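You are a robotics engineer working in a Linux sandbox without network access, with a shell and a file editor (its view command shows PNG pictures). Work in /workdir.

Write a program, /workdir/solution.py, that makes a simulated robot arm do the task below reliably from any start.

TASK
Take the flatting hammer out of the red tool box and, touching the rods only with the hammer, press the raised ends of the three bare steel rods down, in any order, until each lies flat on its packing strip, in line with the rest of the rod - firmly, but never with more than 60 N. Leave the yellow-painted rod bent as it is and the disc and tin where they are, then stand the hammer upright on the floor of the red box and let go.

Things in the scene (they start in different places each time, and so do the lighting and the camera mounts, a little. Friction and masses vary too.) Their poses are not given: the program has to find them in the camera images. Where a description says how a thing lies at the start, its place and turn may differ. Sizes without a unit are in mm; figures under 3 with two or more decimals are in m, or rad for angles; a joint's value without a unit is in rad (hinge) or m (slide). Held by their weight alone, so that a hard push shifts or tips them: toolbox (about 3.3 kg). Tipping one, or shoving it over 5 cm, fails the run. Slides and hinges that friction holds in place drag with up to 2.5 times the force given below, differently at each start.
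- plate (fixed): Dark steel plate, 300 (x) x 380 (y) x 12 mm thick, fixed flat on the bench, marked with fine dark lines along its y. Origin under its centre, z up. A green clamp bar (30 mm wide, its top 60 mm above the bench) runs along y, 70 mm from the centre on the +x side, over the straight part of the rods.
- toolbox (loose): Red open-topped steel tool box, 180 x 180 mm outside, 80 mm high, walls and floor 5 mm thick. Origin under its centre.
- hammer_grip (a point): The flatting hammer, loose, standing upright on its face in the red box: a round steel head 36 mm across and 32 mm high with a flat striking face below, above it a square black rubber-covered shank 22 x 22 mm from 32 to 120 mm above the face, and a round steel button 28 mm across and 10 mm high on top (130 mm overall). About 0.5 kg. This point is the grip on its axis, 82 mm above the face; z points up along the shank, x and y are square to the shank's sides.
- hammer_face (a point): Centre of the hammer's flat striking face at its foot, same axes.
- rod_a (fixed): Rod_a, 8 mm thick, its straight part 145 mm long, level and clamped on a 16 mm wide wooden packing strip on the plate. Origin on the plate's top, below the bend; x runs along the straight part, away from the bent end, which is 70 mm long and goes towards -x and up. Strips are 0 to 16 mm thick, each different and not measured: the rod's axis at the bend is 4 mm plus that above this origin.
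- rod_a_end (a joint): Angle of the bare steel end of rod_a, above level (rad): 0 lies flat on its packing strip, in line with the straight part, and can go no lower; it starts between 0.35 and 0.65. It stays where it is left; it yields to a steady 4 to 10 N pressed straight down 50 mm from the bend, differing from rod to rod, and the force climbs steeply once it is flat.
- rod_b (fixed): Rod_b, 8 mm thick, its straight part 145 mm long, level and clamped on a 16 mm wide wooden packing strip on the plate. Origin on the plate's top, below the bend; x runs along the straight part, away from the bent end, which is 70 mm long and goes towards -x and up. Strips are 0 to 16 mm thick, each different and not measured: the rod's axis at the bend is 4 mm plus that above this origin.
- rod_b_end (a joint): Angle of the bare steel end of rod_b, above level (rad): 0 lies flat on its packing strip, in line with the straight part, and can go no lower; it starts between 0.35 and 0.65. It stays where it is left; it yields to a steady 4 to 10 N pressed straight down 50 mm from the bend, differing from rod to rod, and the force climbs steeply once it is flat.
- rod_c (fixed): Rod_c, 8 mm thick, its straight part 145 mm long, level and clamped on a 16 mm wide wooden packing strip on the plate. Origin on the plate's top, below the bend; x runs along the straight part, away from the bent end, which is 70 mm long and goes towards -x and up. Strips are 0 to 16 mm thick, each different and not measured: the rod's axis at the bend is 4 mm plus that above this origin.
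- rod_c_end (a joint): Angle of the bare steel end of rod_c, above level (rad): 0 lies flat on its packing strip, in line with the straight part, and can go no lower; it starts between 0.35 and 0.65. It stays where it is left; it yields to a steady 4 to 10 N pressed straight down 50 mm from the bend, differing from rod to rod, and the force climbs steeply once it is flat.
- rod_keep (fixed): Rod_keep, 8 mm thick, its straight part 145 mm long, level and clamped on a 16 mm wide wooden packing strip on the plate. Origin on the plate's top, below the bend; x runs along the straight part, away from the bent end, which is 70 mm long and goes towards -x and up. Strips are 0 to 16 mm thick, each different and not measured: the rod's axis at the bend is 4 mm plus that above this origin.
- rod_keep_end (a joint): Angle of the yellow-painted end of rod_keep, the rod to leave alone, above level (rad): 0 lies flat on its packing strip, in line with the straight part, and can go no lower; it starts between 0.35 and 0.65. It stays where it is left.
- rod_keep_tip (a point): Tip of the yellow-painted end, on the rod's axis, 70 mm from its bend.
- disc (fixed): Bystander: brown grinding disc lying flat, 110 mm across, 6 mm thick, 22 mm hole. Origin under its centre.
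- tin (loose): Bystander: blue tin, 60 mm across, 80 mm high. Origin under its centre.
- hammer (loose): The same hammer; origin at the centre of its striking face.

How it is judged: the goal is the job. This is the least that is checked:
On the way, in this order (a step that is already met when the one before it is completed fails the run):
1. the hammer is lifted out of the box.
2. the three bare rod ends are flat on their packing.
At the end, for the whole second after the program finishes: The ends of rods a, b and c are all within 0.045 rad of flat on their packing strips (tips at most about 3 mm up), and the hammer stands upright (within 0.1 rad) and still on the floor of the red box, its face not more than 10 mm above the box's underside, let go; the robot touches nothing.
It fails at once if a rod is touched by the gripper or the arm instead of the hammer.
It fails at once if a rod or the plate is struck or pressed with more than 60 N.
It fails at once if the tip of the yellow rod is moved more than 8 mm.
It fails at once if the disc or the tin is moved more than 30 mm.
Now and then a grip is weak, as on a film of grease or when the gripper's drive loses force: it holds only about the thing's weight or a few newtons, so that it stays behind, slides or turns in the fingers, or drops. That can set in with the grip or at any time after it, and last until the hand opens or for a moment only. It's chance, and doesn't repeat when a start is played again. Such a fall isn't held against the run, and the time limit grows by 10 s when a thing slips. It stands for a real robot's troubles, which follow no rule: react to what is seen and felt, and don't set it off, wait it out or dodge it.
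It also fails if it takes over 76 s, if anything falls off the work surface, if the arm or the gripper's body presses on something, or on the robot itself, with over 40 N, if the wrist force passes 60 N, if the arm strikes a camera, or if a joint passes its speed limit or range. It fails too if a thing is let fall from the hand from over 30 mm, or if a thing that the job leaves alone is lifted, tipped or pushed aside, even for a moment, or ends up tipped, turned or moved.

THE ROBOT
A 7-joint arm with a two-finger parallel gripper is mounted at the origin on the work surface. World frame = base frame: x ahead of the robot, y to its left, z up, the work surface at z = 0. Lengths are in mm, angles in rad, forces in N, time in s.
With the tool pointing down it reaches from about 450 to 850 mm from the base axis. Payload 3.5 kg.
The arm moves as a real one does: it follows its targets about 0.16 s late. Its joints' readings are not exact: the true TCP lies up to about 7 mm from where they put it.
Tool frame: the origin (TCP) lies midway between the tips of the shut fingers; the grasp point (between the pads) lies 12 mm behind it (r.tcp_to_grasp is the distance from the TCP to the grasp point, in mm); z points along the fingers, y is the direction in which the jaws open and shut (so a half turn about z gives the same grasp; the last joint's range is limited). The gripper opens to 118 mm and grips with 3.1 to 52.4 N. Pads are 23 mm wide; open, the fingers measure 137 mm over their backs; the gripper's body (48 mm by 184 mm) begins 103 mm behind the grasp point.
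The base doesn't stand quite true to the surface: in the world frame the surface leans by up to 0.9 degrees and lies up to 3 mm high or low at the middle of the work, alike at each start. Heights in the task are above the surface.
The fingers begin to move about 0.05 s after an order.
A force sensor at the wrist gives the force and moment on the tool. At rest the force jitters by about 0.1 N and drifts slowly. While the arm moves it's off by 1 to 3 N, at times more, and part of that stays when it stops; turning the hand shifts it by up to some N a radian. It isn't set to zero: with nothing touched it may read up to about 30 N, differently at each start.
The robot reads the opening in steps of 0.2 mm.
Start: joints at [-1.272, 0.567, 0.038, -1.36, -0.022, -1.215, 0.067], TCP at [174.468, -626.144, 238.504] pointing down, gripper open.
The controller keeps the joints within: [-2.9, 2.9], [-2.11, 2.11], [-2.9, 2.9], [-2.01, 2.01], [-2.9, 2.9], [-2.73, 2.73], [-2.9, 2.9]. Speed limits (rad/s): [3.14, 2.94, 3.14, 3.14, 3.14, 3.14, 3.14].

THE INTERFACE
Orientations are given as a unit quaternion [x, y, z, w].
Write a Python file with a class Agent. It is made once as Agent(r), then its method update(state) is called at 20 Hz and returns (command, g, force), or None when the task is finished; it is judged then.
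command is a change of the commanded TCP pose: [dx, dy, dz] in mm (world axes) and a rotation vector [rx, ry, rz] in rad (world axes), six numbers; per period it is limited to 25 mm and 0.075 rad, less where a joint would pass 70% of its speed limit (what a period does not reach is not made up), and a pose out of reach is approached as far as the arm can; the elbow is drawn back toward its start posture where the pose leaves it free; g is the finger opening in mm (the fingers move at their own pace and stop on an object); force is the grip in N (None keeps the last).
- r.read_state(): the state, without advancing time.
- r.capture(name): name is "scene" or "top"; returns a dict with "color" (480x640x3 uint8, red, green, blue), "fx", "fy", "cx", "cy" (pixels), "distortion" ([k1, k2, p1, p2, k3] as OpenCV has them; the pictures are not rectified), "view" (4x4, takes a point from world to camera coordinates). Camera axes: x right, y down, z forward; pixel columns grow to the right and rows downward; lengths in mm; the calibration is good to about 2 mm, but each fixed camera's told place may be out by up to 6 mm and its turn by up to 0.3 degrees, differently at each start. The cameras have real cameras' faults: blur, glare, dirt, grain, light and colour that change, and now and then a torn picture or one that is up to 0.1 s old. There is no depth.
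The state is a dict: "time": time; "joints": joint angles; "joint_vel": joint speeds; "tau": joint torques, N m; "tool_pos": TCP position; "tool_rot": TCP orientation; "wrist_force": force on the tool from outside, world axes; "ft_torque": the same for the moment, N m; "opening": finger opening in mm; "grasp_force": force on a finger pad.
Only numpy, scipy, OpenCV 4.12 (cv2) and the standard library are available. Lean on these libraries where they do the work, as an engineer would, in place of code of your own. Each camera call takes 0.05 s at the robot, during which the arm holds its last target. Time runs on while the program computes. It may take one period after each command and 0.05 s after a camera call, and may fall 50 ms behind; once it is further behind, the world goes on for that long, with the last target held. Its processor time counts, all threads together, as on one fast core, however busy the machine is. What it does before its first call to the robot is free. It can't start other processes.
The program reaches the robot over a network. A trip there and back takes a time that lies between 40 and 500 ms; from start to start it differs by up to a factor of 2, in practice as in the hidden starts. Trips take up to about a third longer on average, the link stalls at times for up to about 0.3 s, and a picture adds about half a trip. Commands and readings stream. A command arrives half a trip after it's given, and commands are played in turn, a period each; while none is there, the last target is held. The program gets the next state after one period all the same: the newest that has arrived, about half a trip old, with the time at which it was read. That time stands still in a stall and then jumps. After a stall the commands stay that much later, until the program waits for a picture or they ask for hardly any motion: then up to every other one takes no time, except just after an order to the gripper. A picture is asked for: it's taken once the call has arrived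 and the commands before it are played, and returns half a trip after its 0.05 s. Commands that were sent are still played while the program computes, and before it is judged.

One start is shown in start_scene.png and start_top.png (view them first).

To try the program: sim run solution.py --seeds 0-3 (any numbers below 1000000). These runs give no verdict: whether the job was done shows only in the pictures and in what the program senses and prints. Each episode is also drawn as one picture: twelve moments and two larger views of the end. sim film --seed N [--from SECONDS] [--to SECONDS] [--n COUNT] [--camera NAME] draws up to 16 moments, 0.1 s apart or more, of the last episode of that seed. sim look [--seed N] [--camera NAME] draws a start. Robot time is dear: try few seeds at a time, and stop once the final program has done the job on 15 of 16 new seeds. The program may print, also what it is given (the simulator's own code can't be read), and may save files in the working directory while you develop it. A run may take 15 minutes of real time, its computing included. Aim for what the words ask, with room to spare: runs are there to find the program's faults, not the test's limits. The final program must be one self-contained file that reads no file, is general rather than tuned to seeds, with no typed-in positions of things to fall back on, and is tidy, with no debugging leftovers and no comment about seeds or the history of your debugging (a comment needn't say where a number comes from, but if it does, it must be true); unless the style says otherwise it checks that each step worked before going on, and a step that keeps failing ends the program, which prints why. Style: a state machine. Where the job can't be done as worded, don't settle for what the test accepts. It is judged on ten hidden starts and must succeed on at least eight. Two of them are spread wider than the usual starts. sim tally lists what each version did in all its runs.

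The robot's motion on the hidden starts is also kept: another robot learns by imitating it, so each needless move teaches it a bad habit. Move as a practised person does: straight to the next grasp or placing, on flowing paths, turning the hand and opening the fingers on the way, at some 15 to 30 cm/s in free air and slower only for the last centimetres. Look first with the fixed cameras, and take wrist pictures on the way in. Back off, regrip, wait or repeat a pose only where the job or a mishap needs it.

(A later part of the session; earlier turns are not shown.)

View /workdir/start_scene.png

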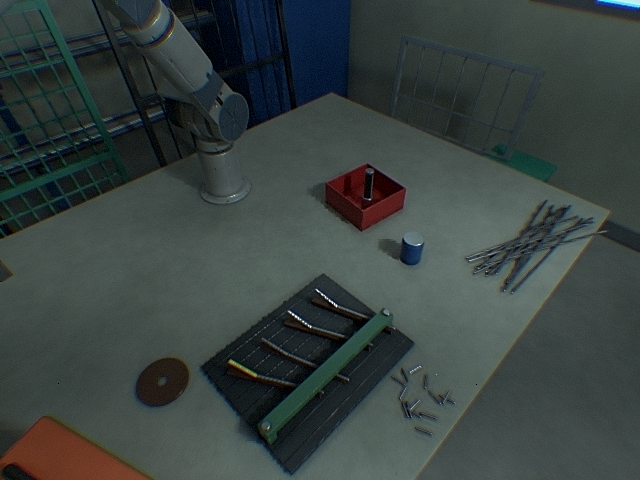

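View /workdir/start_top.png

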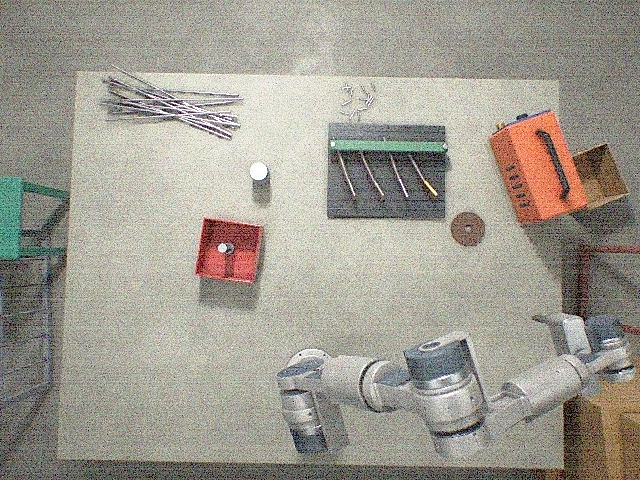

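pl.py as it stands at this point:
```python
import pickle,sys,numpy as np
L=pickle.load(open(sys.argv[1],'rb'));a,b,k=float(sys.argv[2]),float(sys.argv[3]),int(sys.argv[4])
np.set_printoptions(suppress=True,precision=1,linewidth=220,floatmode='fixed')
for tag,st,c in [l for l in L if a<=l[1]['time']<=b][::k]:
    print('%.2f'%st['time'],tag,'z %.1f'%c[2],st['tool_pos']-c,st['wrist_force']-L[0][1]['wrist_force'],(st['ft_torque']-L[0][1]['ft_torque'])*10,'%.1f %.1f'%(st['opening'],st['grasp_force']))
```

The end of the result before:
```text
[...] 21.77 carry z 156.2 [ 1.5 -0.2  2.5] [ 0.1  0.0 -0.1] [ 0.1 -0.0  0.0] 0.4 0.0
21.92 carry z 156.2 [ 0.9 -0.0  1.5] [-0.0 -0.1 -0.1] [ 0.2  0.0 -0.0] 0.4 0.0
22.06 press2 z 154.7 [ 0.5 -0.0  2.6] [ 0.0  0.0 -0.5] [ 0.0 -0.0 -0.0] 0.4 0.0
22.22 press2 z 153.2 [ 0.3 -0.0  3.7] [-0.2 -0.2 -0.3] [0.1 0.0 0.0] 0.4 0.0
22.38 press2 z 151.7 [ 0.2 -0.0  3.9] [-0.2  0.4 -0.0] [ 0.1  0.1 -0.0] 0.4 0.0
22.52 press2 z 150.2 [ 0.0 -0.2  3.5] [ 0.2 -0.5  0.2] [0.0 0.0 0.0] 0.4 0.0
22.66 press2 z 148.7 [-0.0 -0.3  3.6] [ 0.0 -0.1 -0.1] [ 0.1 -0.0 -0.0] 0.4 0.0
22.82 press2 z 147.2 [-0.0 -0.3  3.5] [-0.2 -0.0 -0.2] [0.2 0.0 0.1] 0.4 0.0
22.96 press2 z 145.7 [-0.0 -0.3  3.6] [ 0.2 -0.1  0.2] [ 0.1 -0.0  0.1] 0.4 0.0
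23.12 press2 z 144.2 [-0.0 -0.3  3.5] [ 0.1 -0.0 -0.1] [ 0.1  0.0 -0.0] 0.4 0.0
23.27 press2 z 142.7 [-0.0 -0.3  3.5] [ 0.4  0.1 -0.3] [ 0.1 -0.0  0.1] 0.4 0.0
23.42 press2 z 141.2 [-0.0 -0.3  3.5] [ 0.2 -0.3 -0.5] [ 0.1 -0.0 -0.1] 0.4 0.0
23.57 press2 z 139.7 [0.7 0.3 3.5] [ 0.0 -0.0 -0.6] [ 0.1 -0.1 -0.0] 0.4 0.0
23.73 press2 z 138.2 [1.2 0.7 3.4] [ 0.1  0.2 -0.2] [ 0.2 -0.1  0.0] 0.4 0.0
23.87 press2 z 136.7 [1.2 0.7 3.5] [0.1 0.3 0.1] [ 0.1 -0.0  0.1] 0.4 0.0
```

```bash
cd /workdir; python3 pl.py log.pkl 6.5 8.3 1; sim film --seed 3 --from 6.9 --to 8.5 --n 16 --camera scene
```

```text
6.53 close z 78.4 [-1.2 -1.6  0.9] [-0.6  0.1 -0.3] [0.2 0.1 0.0] 58.3 0.0
6.58 close z 78.4 [-1.6 -1.9  0.5] [-0.2  0.3 -0.0] [ 0.2  0.0 -0.0] 50.7 0.0
6.62 close z 78.4 [-2.0 -2.3  0.1] [-0.0  0.5  0.0] [ 0.2 -0.1  0.0] 40.4 0.0
6.66 close z 78.4 [-1.9 -2.1 -0.0] [2.4 3.2 0.9] [ 4.1 -3.7  0.0] 33.1 0.7
6.72 close z 78.4 [-1.6 -1.7 -0.0] [-3.2 -4.0 -2.2] [-4.1  1.8 -0.0] 21.5 50.0
6.78 close z 78.4 [-1.2 -1.4  0.1] [-0.2 -0.4 -1.2] [-0.6  1.0  0.0] 21.5 50.0
6.83 close z 78.4 [-1.0 -1.3  0.1] [-1.1 -1.0 -1.4] [-1.3  1.6  0.1] 21.5 50.0
6.87 close z 78.4 [-0.8 -1.1  0.1] [-0.9 -0.7 -2.9] [-0.9  1.0  0.0] 21.5 50.0
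6.92 close z 78.4 [-0.7 -0.9  0.1] [-0.4 -0.6 -4.0] [-0.8  0.5 -0.1] 21.7 40.8
6.97 close z 78.4 [-0.5 -0.6  0.1] [-0.6 -0.3 -4.1] [-0.5  0.6 -0.0] 21.7 38.6
7.03 close z 78.4 [-0.3 -0.4  0.2] [-0.7 -0.8 -4.2] [-0.5  0.6 -0.1] 21.7 38.3
7.07 close z 78.4 [-0.1 -0.3  0.3] [-0.7 -0.9 -3.7] [-0.5  0.5 -0.0] 21.7 38.3
7.12 close z 78.4 [ 0.1 -0.1  0.4] [-0.6 -0.7 -4.3] [-0.5  0.5  0.0] 21.7 38.3
7.17 close z 78.4 [0.2 0.0 0.5] [-0.6 -0.8 -4.1] [-0.5  0.6 -0.0] 21.7 38.3
7.22 close z 78.4 [0.3 0.1 0.6] [-0.2 -0.4 -4.1] [-0.5  0.6 -0.1] 21.7 38.3
7.28 close z 78.4 [0.4 0.2 0.6] [-0.6 -0.6 -4.2] [-0.5  0.7  0.0] 21.7 38.3
7.32 close z 78.4 [0.4 0.2 0.6] [-0.7 -0.6 -4.1] [-0.6  0.7 -0.1] 21.7 38.3
7.32 carry z 79.9 [ 0.4  0.2 -0.9] [-0.7 -0.6 -4.1] [-0.6  0.7 -0.1] 21.7 38.3
7.42 carry z 82.9 [ 0.4  0.2 -3.8] [-0.4 -0.2 -4.3] [ 0.5 -0.3 -0.1] 21.7 38.3
7.47 carry z 87.4 [ 0.4  0.2 -8.2] [-0.3 -0.0 -4.2] [ 0.7 -0.4 -0.1] 21.7 38.3
7.53 carry z 93.4 [  0.4   0.1 -14.2] [-0.1 -0.2 -4.3] [ 1.1 -0.7 -0.1] 21.7 38.3
7.58 carry z 100.9 [  0.3   0.1 -21.7] [ 0.0 -0.0 -4.5] [ 1.4 -1.1 -0.2] 21.7 38.3
7.62 carry z 109.9 [  0.1  -0.0 -30.4] [ 0.3  0.2 -4.5] [ 1.6 -1.2 -0.0] 21.7 38.3
7.67 carry z 120.4 [ -0.2  -0.3 -40.5] [ 0.1  0.2 -3.9] [ 1.7 -1.3 -0.0] 21.7 38.3
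7.72 carry z 132.4 [ -0.9  -0.9 -51.2] [-0.1 -0.5 -4.9] [ 1.4 -0.9 -0.1] 21.7 38.3
7.78 carry z 145.4 [ -1.3  -1.4 -60.9] [-0.6 -0.9 -5.5] [ 1.3 -0.7 -0.1] 21.7 38.3
7.83 carry z 158.4 [ -1.3  -1.4 -68.3] [-0.5 -0.9 -4.7] [ 1.1 -0.6  0.0] 21.7 38.3
7.88 carry z 171.4 [ -1.1  -1.3 -73.6] [-0.5 -1.1 -3.8] [0.2 0.2 0.0] 21.7 38.3
7.92 carry z 184.4 [ -1.0  -1.2 -79.1] [-1.0 -0.3 -3.8] [-0.2  0.5  0.0] 21.7 38.3
7.97 carry z 197.4 [ -0.9  -0.9 -80.3] [-1.2  0.0 -4.8] [-0.2  0.5  0.0] 21.3 38.3
8.03 carry z 210.3 [ -1.1   0.7 -81.6] [-1.0 -0.1  0.1] [ 0.2 -0.1 -0.0] 12.3 0.0
8.07 carry z 222.6 [ -1.9   5.1 -81.4] [ 0.7 -0.4 -0.3] [ 0.3 -0.0 -0.0] 4.3 0.0
8.11 carry z 233.3 [ -3.8  12.0 -83.6] [ 0.2 -0.6  0.7] [ 0.3 -0.0  0.0] 2.1 0.0
8.18 carry z 241.1 [ -6.8  22.0 -74.1] [ 0.1 -1.0 -0.9] [ 0.2  0.1 -0.0] 0.6 0.0
8.21 carry z 245.3 [-10.4  33.7 -69.6] [-1.6 -0.5 -1.4] [ 0.3  0.1 -0.1] 0.4 0.0
8.26 carry z 246.9 [-14.2  45.7 -58.2] [-2.0  1.2 -0.2] [ 0.4  0.1 -0.0] 0.4 0.0
picture: /workdir/pics/part_0_3.png
```

View /workdir/pics/part_0_3.png

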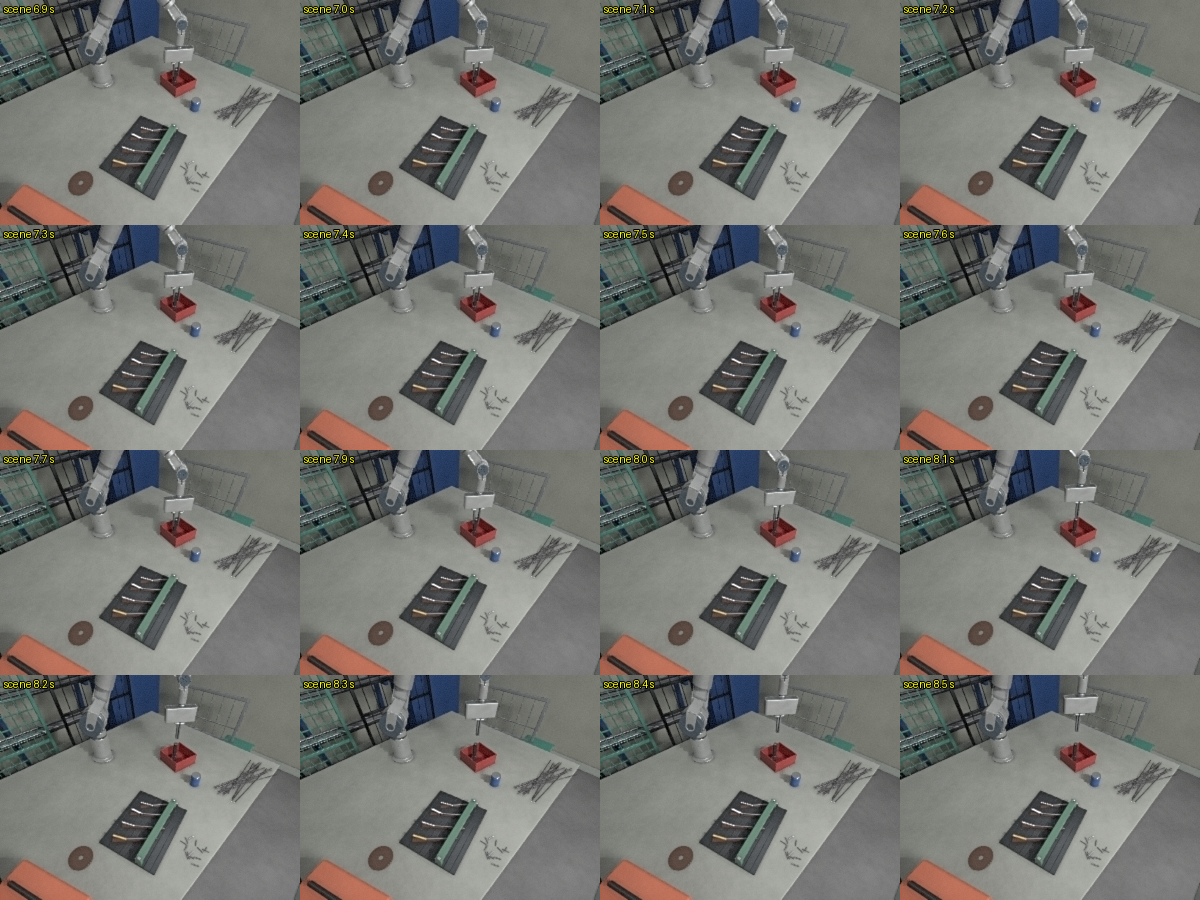

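```bash
cd /workdir; cp log.pkl weak0.pkl; sim run exp.py --seeds 3 | grep -v "^    \[\|^     \["; python3 pl.py log.pkl 6.5 8.3 2 | cut -c1-120; python3 pl.py log.pkl 11 22 3
```

```text
seed 3: ran (44.98 s, 0.29 s of it while the program computed)
  peaks (forces smoothed over 0.04 s; joint_speed as a share of its limit): {'wrist_N': 40.34, 'joint_speed': 0.19}
  printed:
    tip z 132.8745735919175 flat 101.82285515387872
    tip z 141.21598358467094 flat 103.82608978876387
    tip z 136.0845389722781 flat 109.92632261172882
seed 3 drawn, picture: /workdir/pics/film_26_3.png
1 run
6.51 close z 78.4 [-1.2 -1.6  0.9] [-0.2 -0.1  0.1] [ 0.2  0.1 -0.1] 58.3 0.0
6.61 close z 78.4 [-2.0 -2.3  0.1] [0.1 0.3 0.1] [ 0.3 -0.0  0.1] 40.4 0.0
6.71 close z 78.4 [-1.6 -1.7 -0.0] [-3.6 -4.0 -2.2] [-4.0  1.8 -0.0] 21.5 50.0
6.79 close z 78.4 [-1.1 -1.3  0.1] [-0.8 -0.5 -1.5] [-0.9  1.7  0.0] 21.5 50.0
6.90 close z 78.4 [-0.7 -0.9  0.1] [-0.5 -0.5 -4.6] [-0.6  0.5 -0.0] 21.5 50.0
6.99 close z 78.4 [-0.4 -0.5  0.1] [-0.1 -0.4 -6.4] [-0.1 -0.2 -0.1] 21.5 50.0
7.10 close z 78.4 [-0.1 -0.2  0.2] [-0.3 -0.3 -6.5] [-0.1 -0.2 -0.1] 21.5 50.0
7.21 close z 78.4 [0.2 0.1 0.4] [-0.1 -0.1 -6.5] [ 0.0 -0.3 -0.1] 21.5 50.0
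7.30 close z 78.4 [0.4 0.2 0.6] [-0.2 -0.3 -6.7] [ 0.0 -0.3 -0.0] 21.5 50.0
7.40 carry z 82.9 [ 0.4  0.2 -3.8] [-0.3 -0.3 -6.8] [ 0.0 -0.4 -0.1] 21.5 50.0
7.51 carry z 93.4 [  0.1  -0.2 -14.3] [-0.3 -0.5 -7.0] [-0.1 -0.3 -0.1] 21.5 50.0
7.60 carry z 109.9 [ -0.0  -0.2 -30.6] [-0.2 -0.4 -6.5] [ 0.1 -0.4 -0.1] 21.5 50.0
7.71 carry z 132.4 [ -0.8  -1.0 -51.9] [-0.2 -0.2 -7.7] [ 0.0 -0.3  0.0] 21.5 50.0
7.81 carry z 158.4 [ -1.5  -1.6 -70.5] [-0.8 -1.9 -7.7] [-0.2 -0.2 -0.0] 21.5 50.0
7.90 carry z 184.4 [ -0.9  -1.1 -82.2] [-1.0 -0.7 -5.9] [ 0.2 -0.6 -0.0] 21.5 50.0
8.00 carry z 210.3 [ -1.0   1.0 -87.5] [-0.7 -0.5 -7.2] [ 0.1 -0.4 -0.0] 21.5 50.0
8.10 carry z 233.3 [ -4.2  11.9 -86.1] [ 0.2 -0.2 -6.6] [-0.0 -0.4 -0.1] 21.5 50.0
8.20 carry z 245.3 [-10.7  33.7 -72.3] [-1.5 -0.7 -6.9] [ 0.3 -0.3 -0.1] 21.5 50.0
8.30 carry z 246.5 [-18.3  57.4 -47.6] [-1.1  0.7 -4.7] [ 0.6 -0.5 -0.0] 21.5 50.0
11.01 press3 z 145.9 [0.4 0.4 3.3] [ 0.2 -0.1 -6.5] [-0.4 -0.3 -0.0] 21.5 50.0
11.08 press3 z 144.4 [0.2 0.1 4.5] [ 0.1  0.0 -6.7] [-0.2 -0.3 -0.0] 21.5 50.0
11.31 press3 z 142.9 [ 0.2 -0.2  4.6] [ 0.0 -0.1 -6.6] [-0.1 -0.4  0.0] 21.5 50.0
11.46 press3 z 141.4 [ 0.0 -0.2  4.2] [-0.5 -0.2 -6.7] [-0.1 -0.3 -0.0] 21.5 50.0
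11.60 press3 z 139.9 [-0.0 -0.2  4.1] [-0.3 -0.3 -6.6] [-0.2 -0.3 -0.0] 21.5 50.0
11.74 press3 z 138.4 [-0.0 -0.3  4.2] [-0.2  0.2 -6.7] [-0.2 -0.2 -0.1] 21.5 50.0
11.90 press3 z 136.9 [-0.0 -0.3  4.1] [ 0.0 -0.2 -6.5] [-0.2 -0.3 -0.0] 21.5 50.0
12.06 press3 z 135.4 [-0.0 -0.3  4.1] [-0.2 -0.2 -6.4] [-0.2 -0.3  0.0] 21.5 50.0
12.20 press3 z 133.9 [-0.0 -0.3  4.1] [-0.4 -0.2 -6.4] [-0.1 -0.3  0.0] 21.5 50.0
12.34 press3 z 132.4 [ 0.2 -0.1  4.2] [-0.2 -0.4 -6.4] [-0.2 -0.3 -0.0] 21.5 50.0
12.50 press3 z 130.9 [0.6 0.4 4.1] [-0.1 -0.2 -6.3] [-0.1 -0.3 -0.0] 21.5 50.0
12.64 press3 z 129.4 [1.0 0.9 4.2] [ 0.3 -0.4 -6.5] [-0.1 -0.4  0.0] 21.5 50.0
12.80 press3 z 127.9 [0.9 0.8 4.1] [-0.3 -0.2 -6.2] [-0.2 -0.3 -0.1] 21.5 50.0
12.95 press3 z 126.4 [1.1 0.8 4.4] [ 0.1  0.8 -1.1] [ 2.3  0.1 -0.0] 21.5 50.0
13.10 press3 z 124.9 [1.4 0.7 4.9] [-0.7  1.1  2.5] [ 3.5  1.2 -0.0] 21.5 50.0
13.26 press3 z 123.4 [1.0 0.4 4.5] [-1.0  0.1  2.1] [ 2.0  1.1 -0.0] 21.5 50.0
13.40 press3 z 121.9 [0.8 0.3 4.3] [-0.6  0.0  2.7] [ 0.8  1.3 -0.1] 21.5 50.0
13.56 press3 z 120.4 [0.6 0.1 4.1] [-0.9 -0.2  2.2] [-0.6  1.9 -0.0] 21.5 50.0
13.70 press3 z 118.9 [0.5 0.1 4.2] [-0.9 -0.7  3.0] [-2.0  2.5  0.0] 21.5 50.0
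13.85 press3 z 117.4 [ 0.4 -0.0  4.2] [-1.3 -1.7  3.0] [-3.7  3.3  0.0] 21.5 50.0
14.00 press3 z 115.9 [0.5 0.1 4.1] [-1.3 -1.0  3.0] [-3.3  2.6  0.0] 21.5 50.0
14.15 press3 z 114.4 [0.5 0.3 4.1] [-1.4 -1.2  2.7] [-3.4  2.4  0.1] 21.5 50.0
14.31 press3 z 112.9 [0.4 0.2 4.0] [-0.7 -1.0  2.2] [-3.1  2.3 -0.0] 21.5 50.0
14.46 press3 z 111.4 [0.3 0.0 4.0] [-1.0 -1.3  2.4] [-3.7  2.6  0.0] 21.5 50.0
14.60 press3 z 109.9 [0.3 0.1 4.1] [-1.5 -1.3  2.3] [-3.3  2.4 -0.0] 21.5 50.0
14.75 press3 z 108.9 [0.2 0.1 3.6] [-1.3 -0.8  2.2] [-3.6  2.6 -0.0] 21.5 50.0
14.89 press3 z 108.1 [ 0.2 -0.1  2.9] [-1.1 -0.8  2.3] [-2.3  2.2 -0.0] 21.5 50.0
14.93 press3 z 107.4 [ 0.2 -0.0  3.3] [-1.2 -1.2  2.2] [-2.8  2.4  0.1] 21.5 50.0
15.20 press3 z 106.6 [ 0.0 -0.2  2.5] [-1.0 -1.5  2.1] [-3.3  2.7 -0.0] 21.5 50.0
15.36 press3 z 105.9 [ 0.0 -0.2  2.8] [-1.2 -1.4  2.3] [-3.5  3.1 -0.0] 21.5 50.0
15.51 press3 z 105.1 [ 0.1 -0.1  2.9] [-0.6 -1.3  1.8] [-3.1  2.5 -0.1] 21.5 50.0
15.66 press3 z 104.4 [ 0.1 -0.1  2.9] [-0.6 -1.4  2.4] [-3.6  2.5 -0.0] 21.5 50.0
15.81 press3 z 103.6 [ 0.0 -0.2  2.9] [-0.5 -1.2  2.2] [-3.1  2.3  0.0] 21.5 50.0
15.95 press3 z 102.9 [ 0.0 -0.3  2.9] [-0.7 -1.3  2.4] [-3.3  2.5  0.0] 21.5 50.0
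16.10 press3 z 102.1 [-0.0 -0.3  2.9] [-0.8 -1.2  1.6] [-3.1  2.5  0.0] 21.5 50.0
16.25 press3 z 101.4 [ 0.0 -0.2  2.9] [-1.0 -1.3  2.4] [-3.2  2.3  0.0] 21.5 50.0
16.40 press3 z 100.6 [-0.0 -0.2  2.9] [-1.3 -1.6  2.2] [-3.3  2.3 -0.0] 21.5 50.0
16.56 press3 z 99.9 [ 0.1 -0.2  2.9] [-1.1 -0.9  1.9] [-2.1  2.1 -0.1] 21.5 50.0
16.69 press3 z 99.1 [ 0.0 -0.3  3.0] [-1.3 -1.2  2.0] [-2.5  2.2 -0.0] 21.5 50.0
16.86 press3 z 98.4 [-0.0 -0.3  2.9] [-1.4 -1.1  2.4] [-2.6  2.5 -0.0] 21.5 50.0
17.00 press3 z 97.6 [-0.1 -0.4  3.0] [-1.4 -1.1  3.4] [-2.8  2.8  0.1] 21.5 50.0
17.16 press3 z 96.9 [ 0.1 -0.6  3.4] [-1.8 -0.9  8.8] [-1.7  4.7  0.2] 21.5 50.0
17.30 press3 z 96.1 [ 0.2 -0.7  3.8] [-2.4 -0.8 13.2] [-0.9  6.3  0.2] 21.5 50.0
17.46 press3 z 95.4 [ 0.3 -0.9  4.3] [-3.4 -0.5 18.0] [0.2 8.2 0.3] 21.5 50.0
17.59 press3 z 94.9 [ 0.4 -1.1  4.6] [-3.8 -0.2 22.0] [1.1 9.7 0.4] 21.5 50.0
17.76 press3 z 94.9 [ 0.5 -1.3  4.3] [-4.3 -0.0 27.2] [ 2.4 11.7  0.4] 21.5 50.0
17.91 press3 z 94.9 [ 0.6 -1.4  4.0] [-5.4  0.1 31.6] [ 3.4 13.3  0.5] 21.5 50.0
18.04 carry z 99.4 [ 0.7 -1.5 -0.6] [-5.5  0.1 33.3] [ 3.8 14.1  0.6] 21.5 50.0
18.21 carry z 117.4 [  0.7  -1.5 -18.6] [-5.4  0.3 33.8] [ 4.1 14.2  0.6] 21.5 50.0
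18.36 carry z 148.8 [ -0.3  -0.1 -49.1] [1.6 0.8 1.4] [ 2.3 -4.6 -0.1] 21.5 50.0
18.51 carry z 179.8 [ -6.1  21.9 -65.1] [ 0.7  0.3 -6.9] [0.5 0.3 0.1] 21.5 50.0
18.65 carry z 178.8 [ -4.8  52.8 -33.3] [-0.6  2.1 -6.2] [ 2.0 -0.3 -0.1] 21.5 50.0
18.81 carry z 163.1 [-2.1 39.2  9.6] [ 0.0  0.5 -5.7] [ 0.4 -1.1  0.0] 21.5 50.0
18.96 carry z 156.2 [-2.0 10.0 18.6] [ 1.1 -1.5 -4.2] [-3.3 -1.5  0.0] 21.5 50.0
19.10 carry z 156.2 [-1.5  0.9  6.9] [-0.1 -0.8 -7.2] [-1.2 -0.9  0.0] 21.5 50.0
19.24 carry z 156.2 [1.9 0.0 2.3] [ 0.5 -0.4 -5.8] [-0.5 -1.5 -0.0] 21.5 50.0
19.41 carry z 156.2 [1.0 0.3 1.1] [-0.2 -0.4 -6.2] [-0.2 -0.3 -0.1] 21.5 50.0
19.55 press2 z 154.7 [0.5 0.3 2.2] [ 0.2 -0.3 -6.4] [-0.2 -0.3  0.0] 21.5 50.0
19.71 press2 z 153.2 [ 0.2 -0.1  3.3] [ 0.1 -0.2 -6.3] [-0.4 -0.3 -0.0] 21.5 50.0
19.86 press2 z 151.7 [ 0.2 -0.3  4.2] [ 0.3 -0.0 -6.3] [-0.1 -0.3  0.0] 21.5 50.0
20.00 press2 z 150.2 [ 0.2 -0.3  4.4] [-0.2  0.4 -5.7] [-0.2 -0.3  0.0] 21.5 50.0
20.15 press2 z 148.7 [ 0.0 -0.3  3.8] [-0.5 -0.5 -6.6] [-0.1 -0.4 -0.0] 21.5 50.0
20.31 press2 z 147.2 [ 0.0 -0.3  3.6] [-0.8 -0.1 -6.5] [-0.1 -0.3 -0.1] 21.5 50.0
20.44 press2 z 145.7 [ 0.0 -0.3  3.7] [-0.3 -0.0 -6.6] [-0.2 -0.4  0.0] 21.5 50.0
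20.60 press2 z 144.2 [-0.0 -0.3  3.6] [ 0.0 -0.2 -6.3] [-0.1 -0.4  0.0] 21.5 50.0
20.75 press2 z 142.7 [-0.0 -0.3  3.6] [-0.4 -0.4 -6.1] [-0.2 -0.3 -0.0] 21.5 50.0
20.91 press2 z 141.2 [-0.0 -0.3  3.5] [ 0.2 -0.2 -6.4] [-0.1 -0.4  0.0] 21.5 50.0
21.06 press2 z 139.7 [0.7 0.3 3.6] [-0.1 -0.1 -6.6] [-0.2 -0.4  0.0] 21.5 50.0
21.21 press2 z 138.2 [1.2 0.7 3.5] [ 0.4 -0.1 -6.4] [-0.1 -0.5 -0.0] 21.5 50.0
21.36 press2 z 136.7 [1.2 0.7 3.5] [-0.0  0.1 -6.3] [-0.2 -0.4 -0.0] 21.5 50.0
21.51 press2 z 135.2 [1.1 0.6 3.6] [ 0.2  0.1 -6.1] [-0.1 -0.3  0.0] 21.5 50.0
21.66 press2 z 133.7 [1.5 0.6 4.0] [-0.2  0.9  0.6] [ 3.5 -0.5  0.0] 21.5 50.0
21.81 press2 z 132.2 [1.9 0.6 4.8] [0.1 2.1 7.2] [ 6.5  0.2 -0.0] 21.5 50.0
21.95 press2 z 130.7 [1.8 0.5 4.9] [-0.6  1.5  7.0] [ 5.3  1.0 -0.0] 21.5 50.0
```

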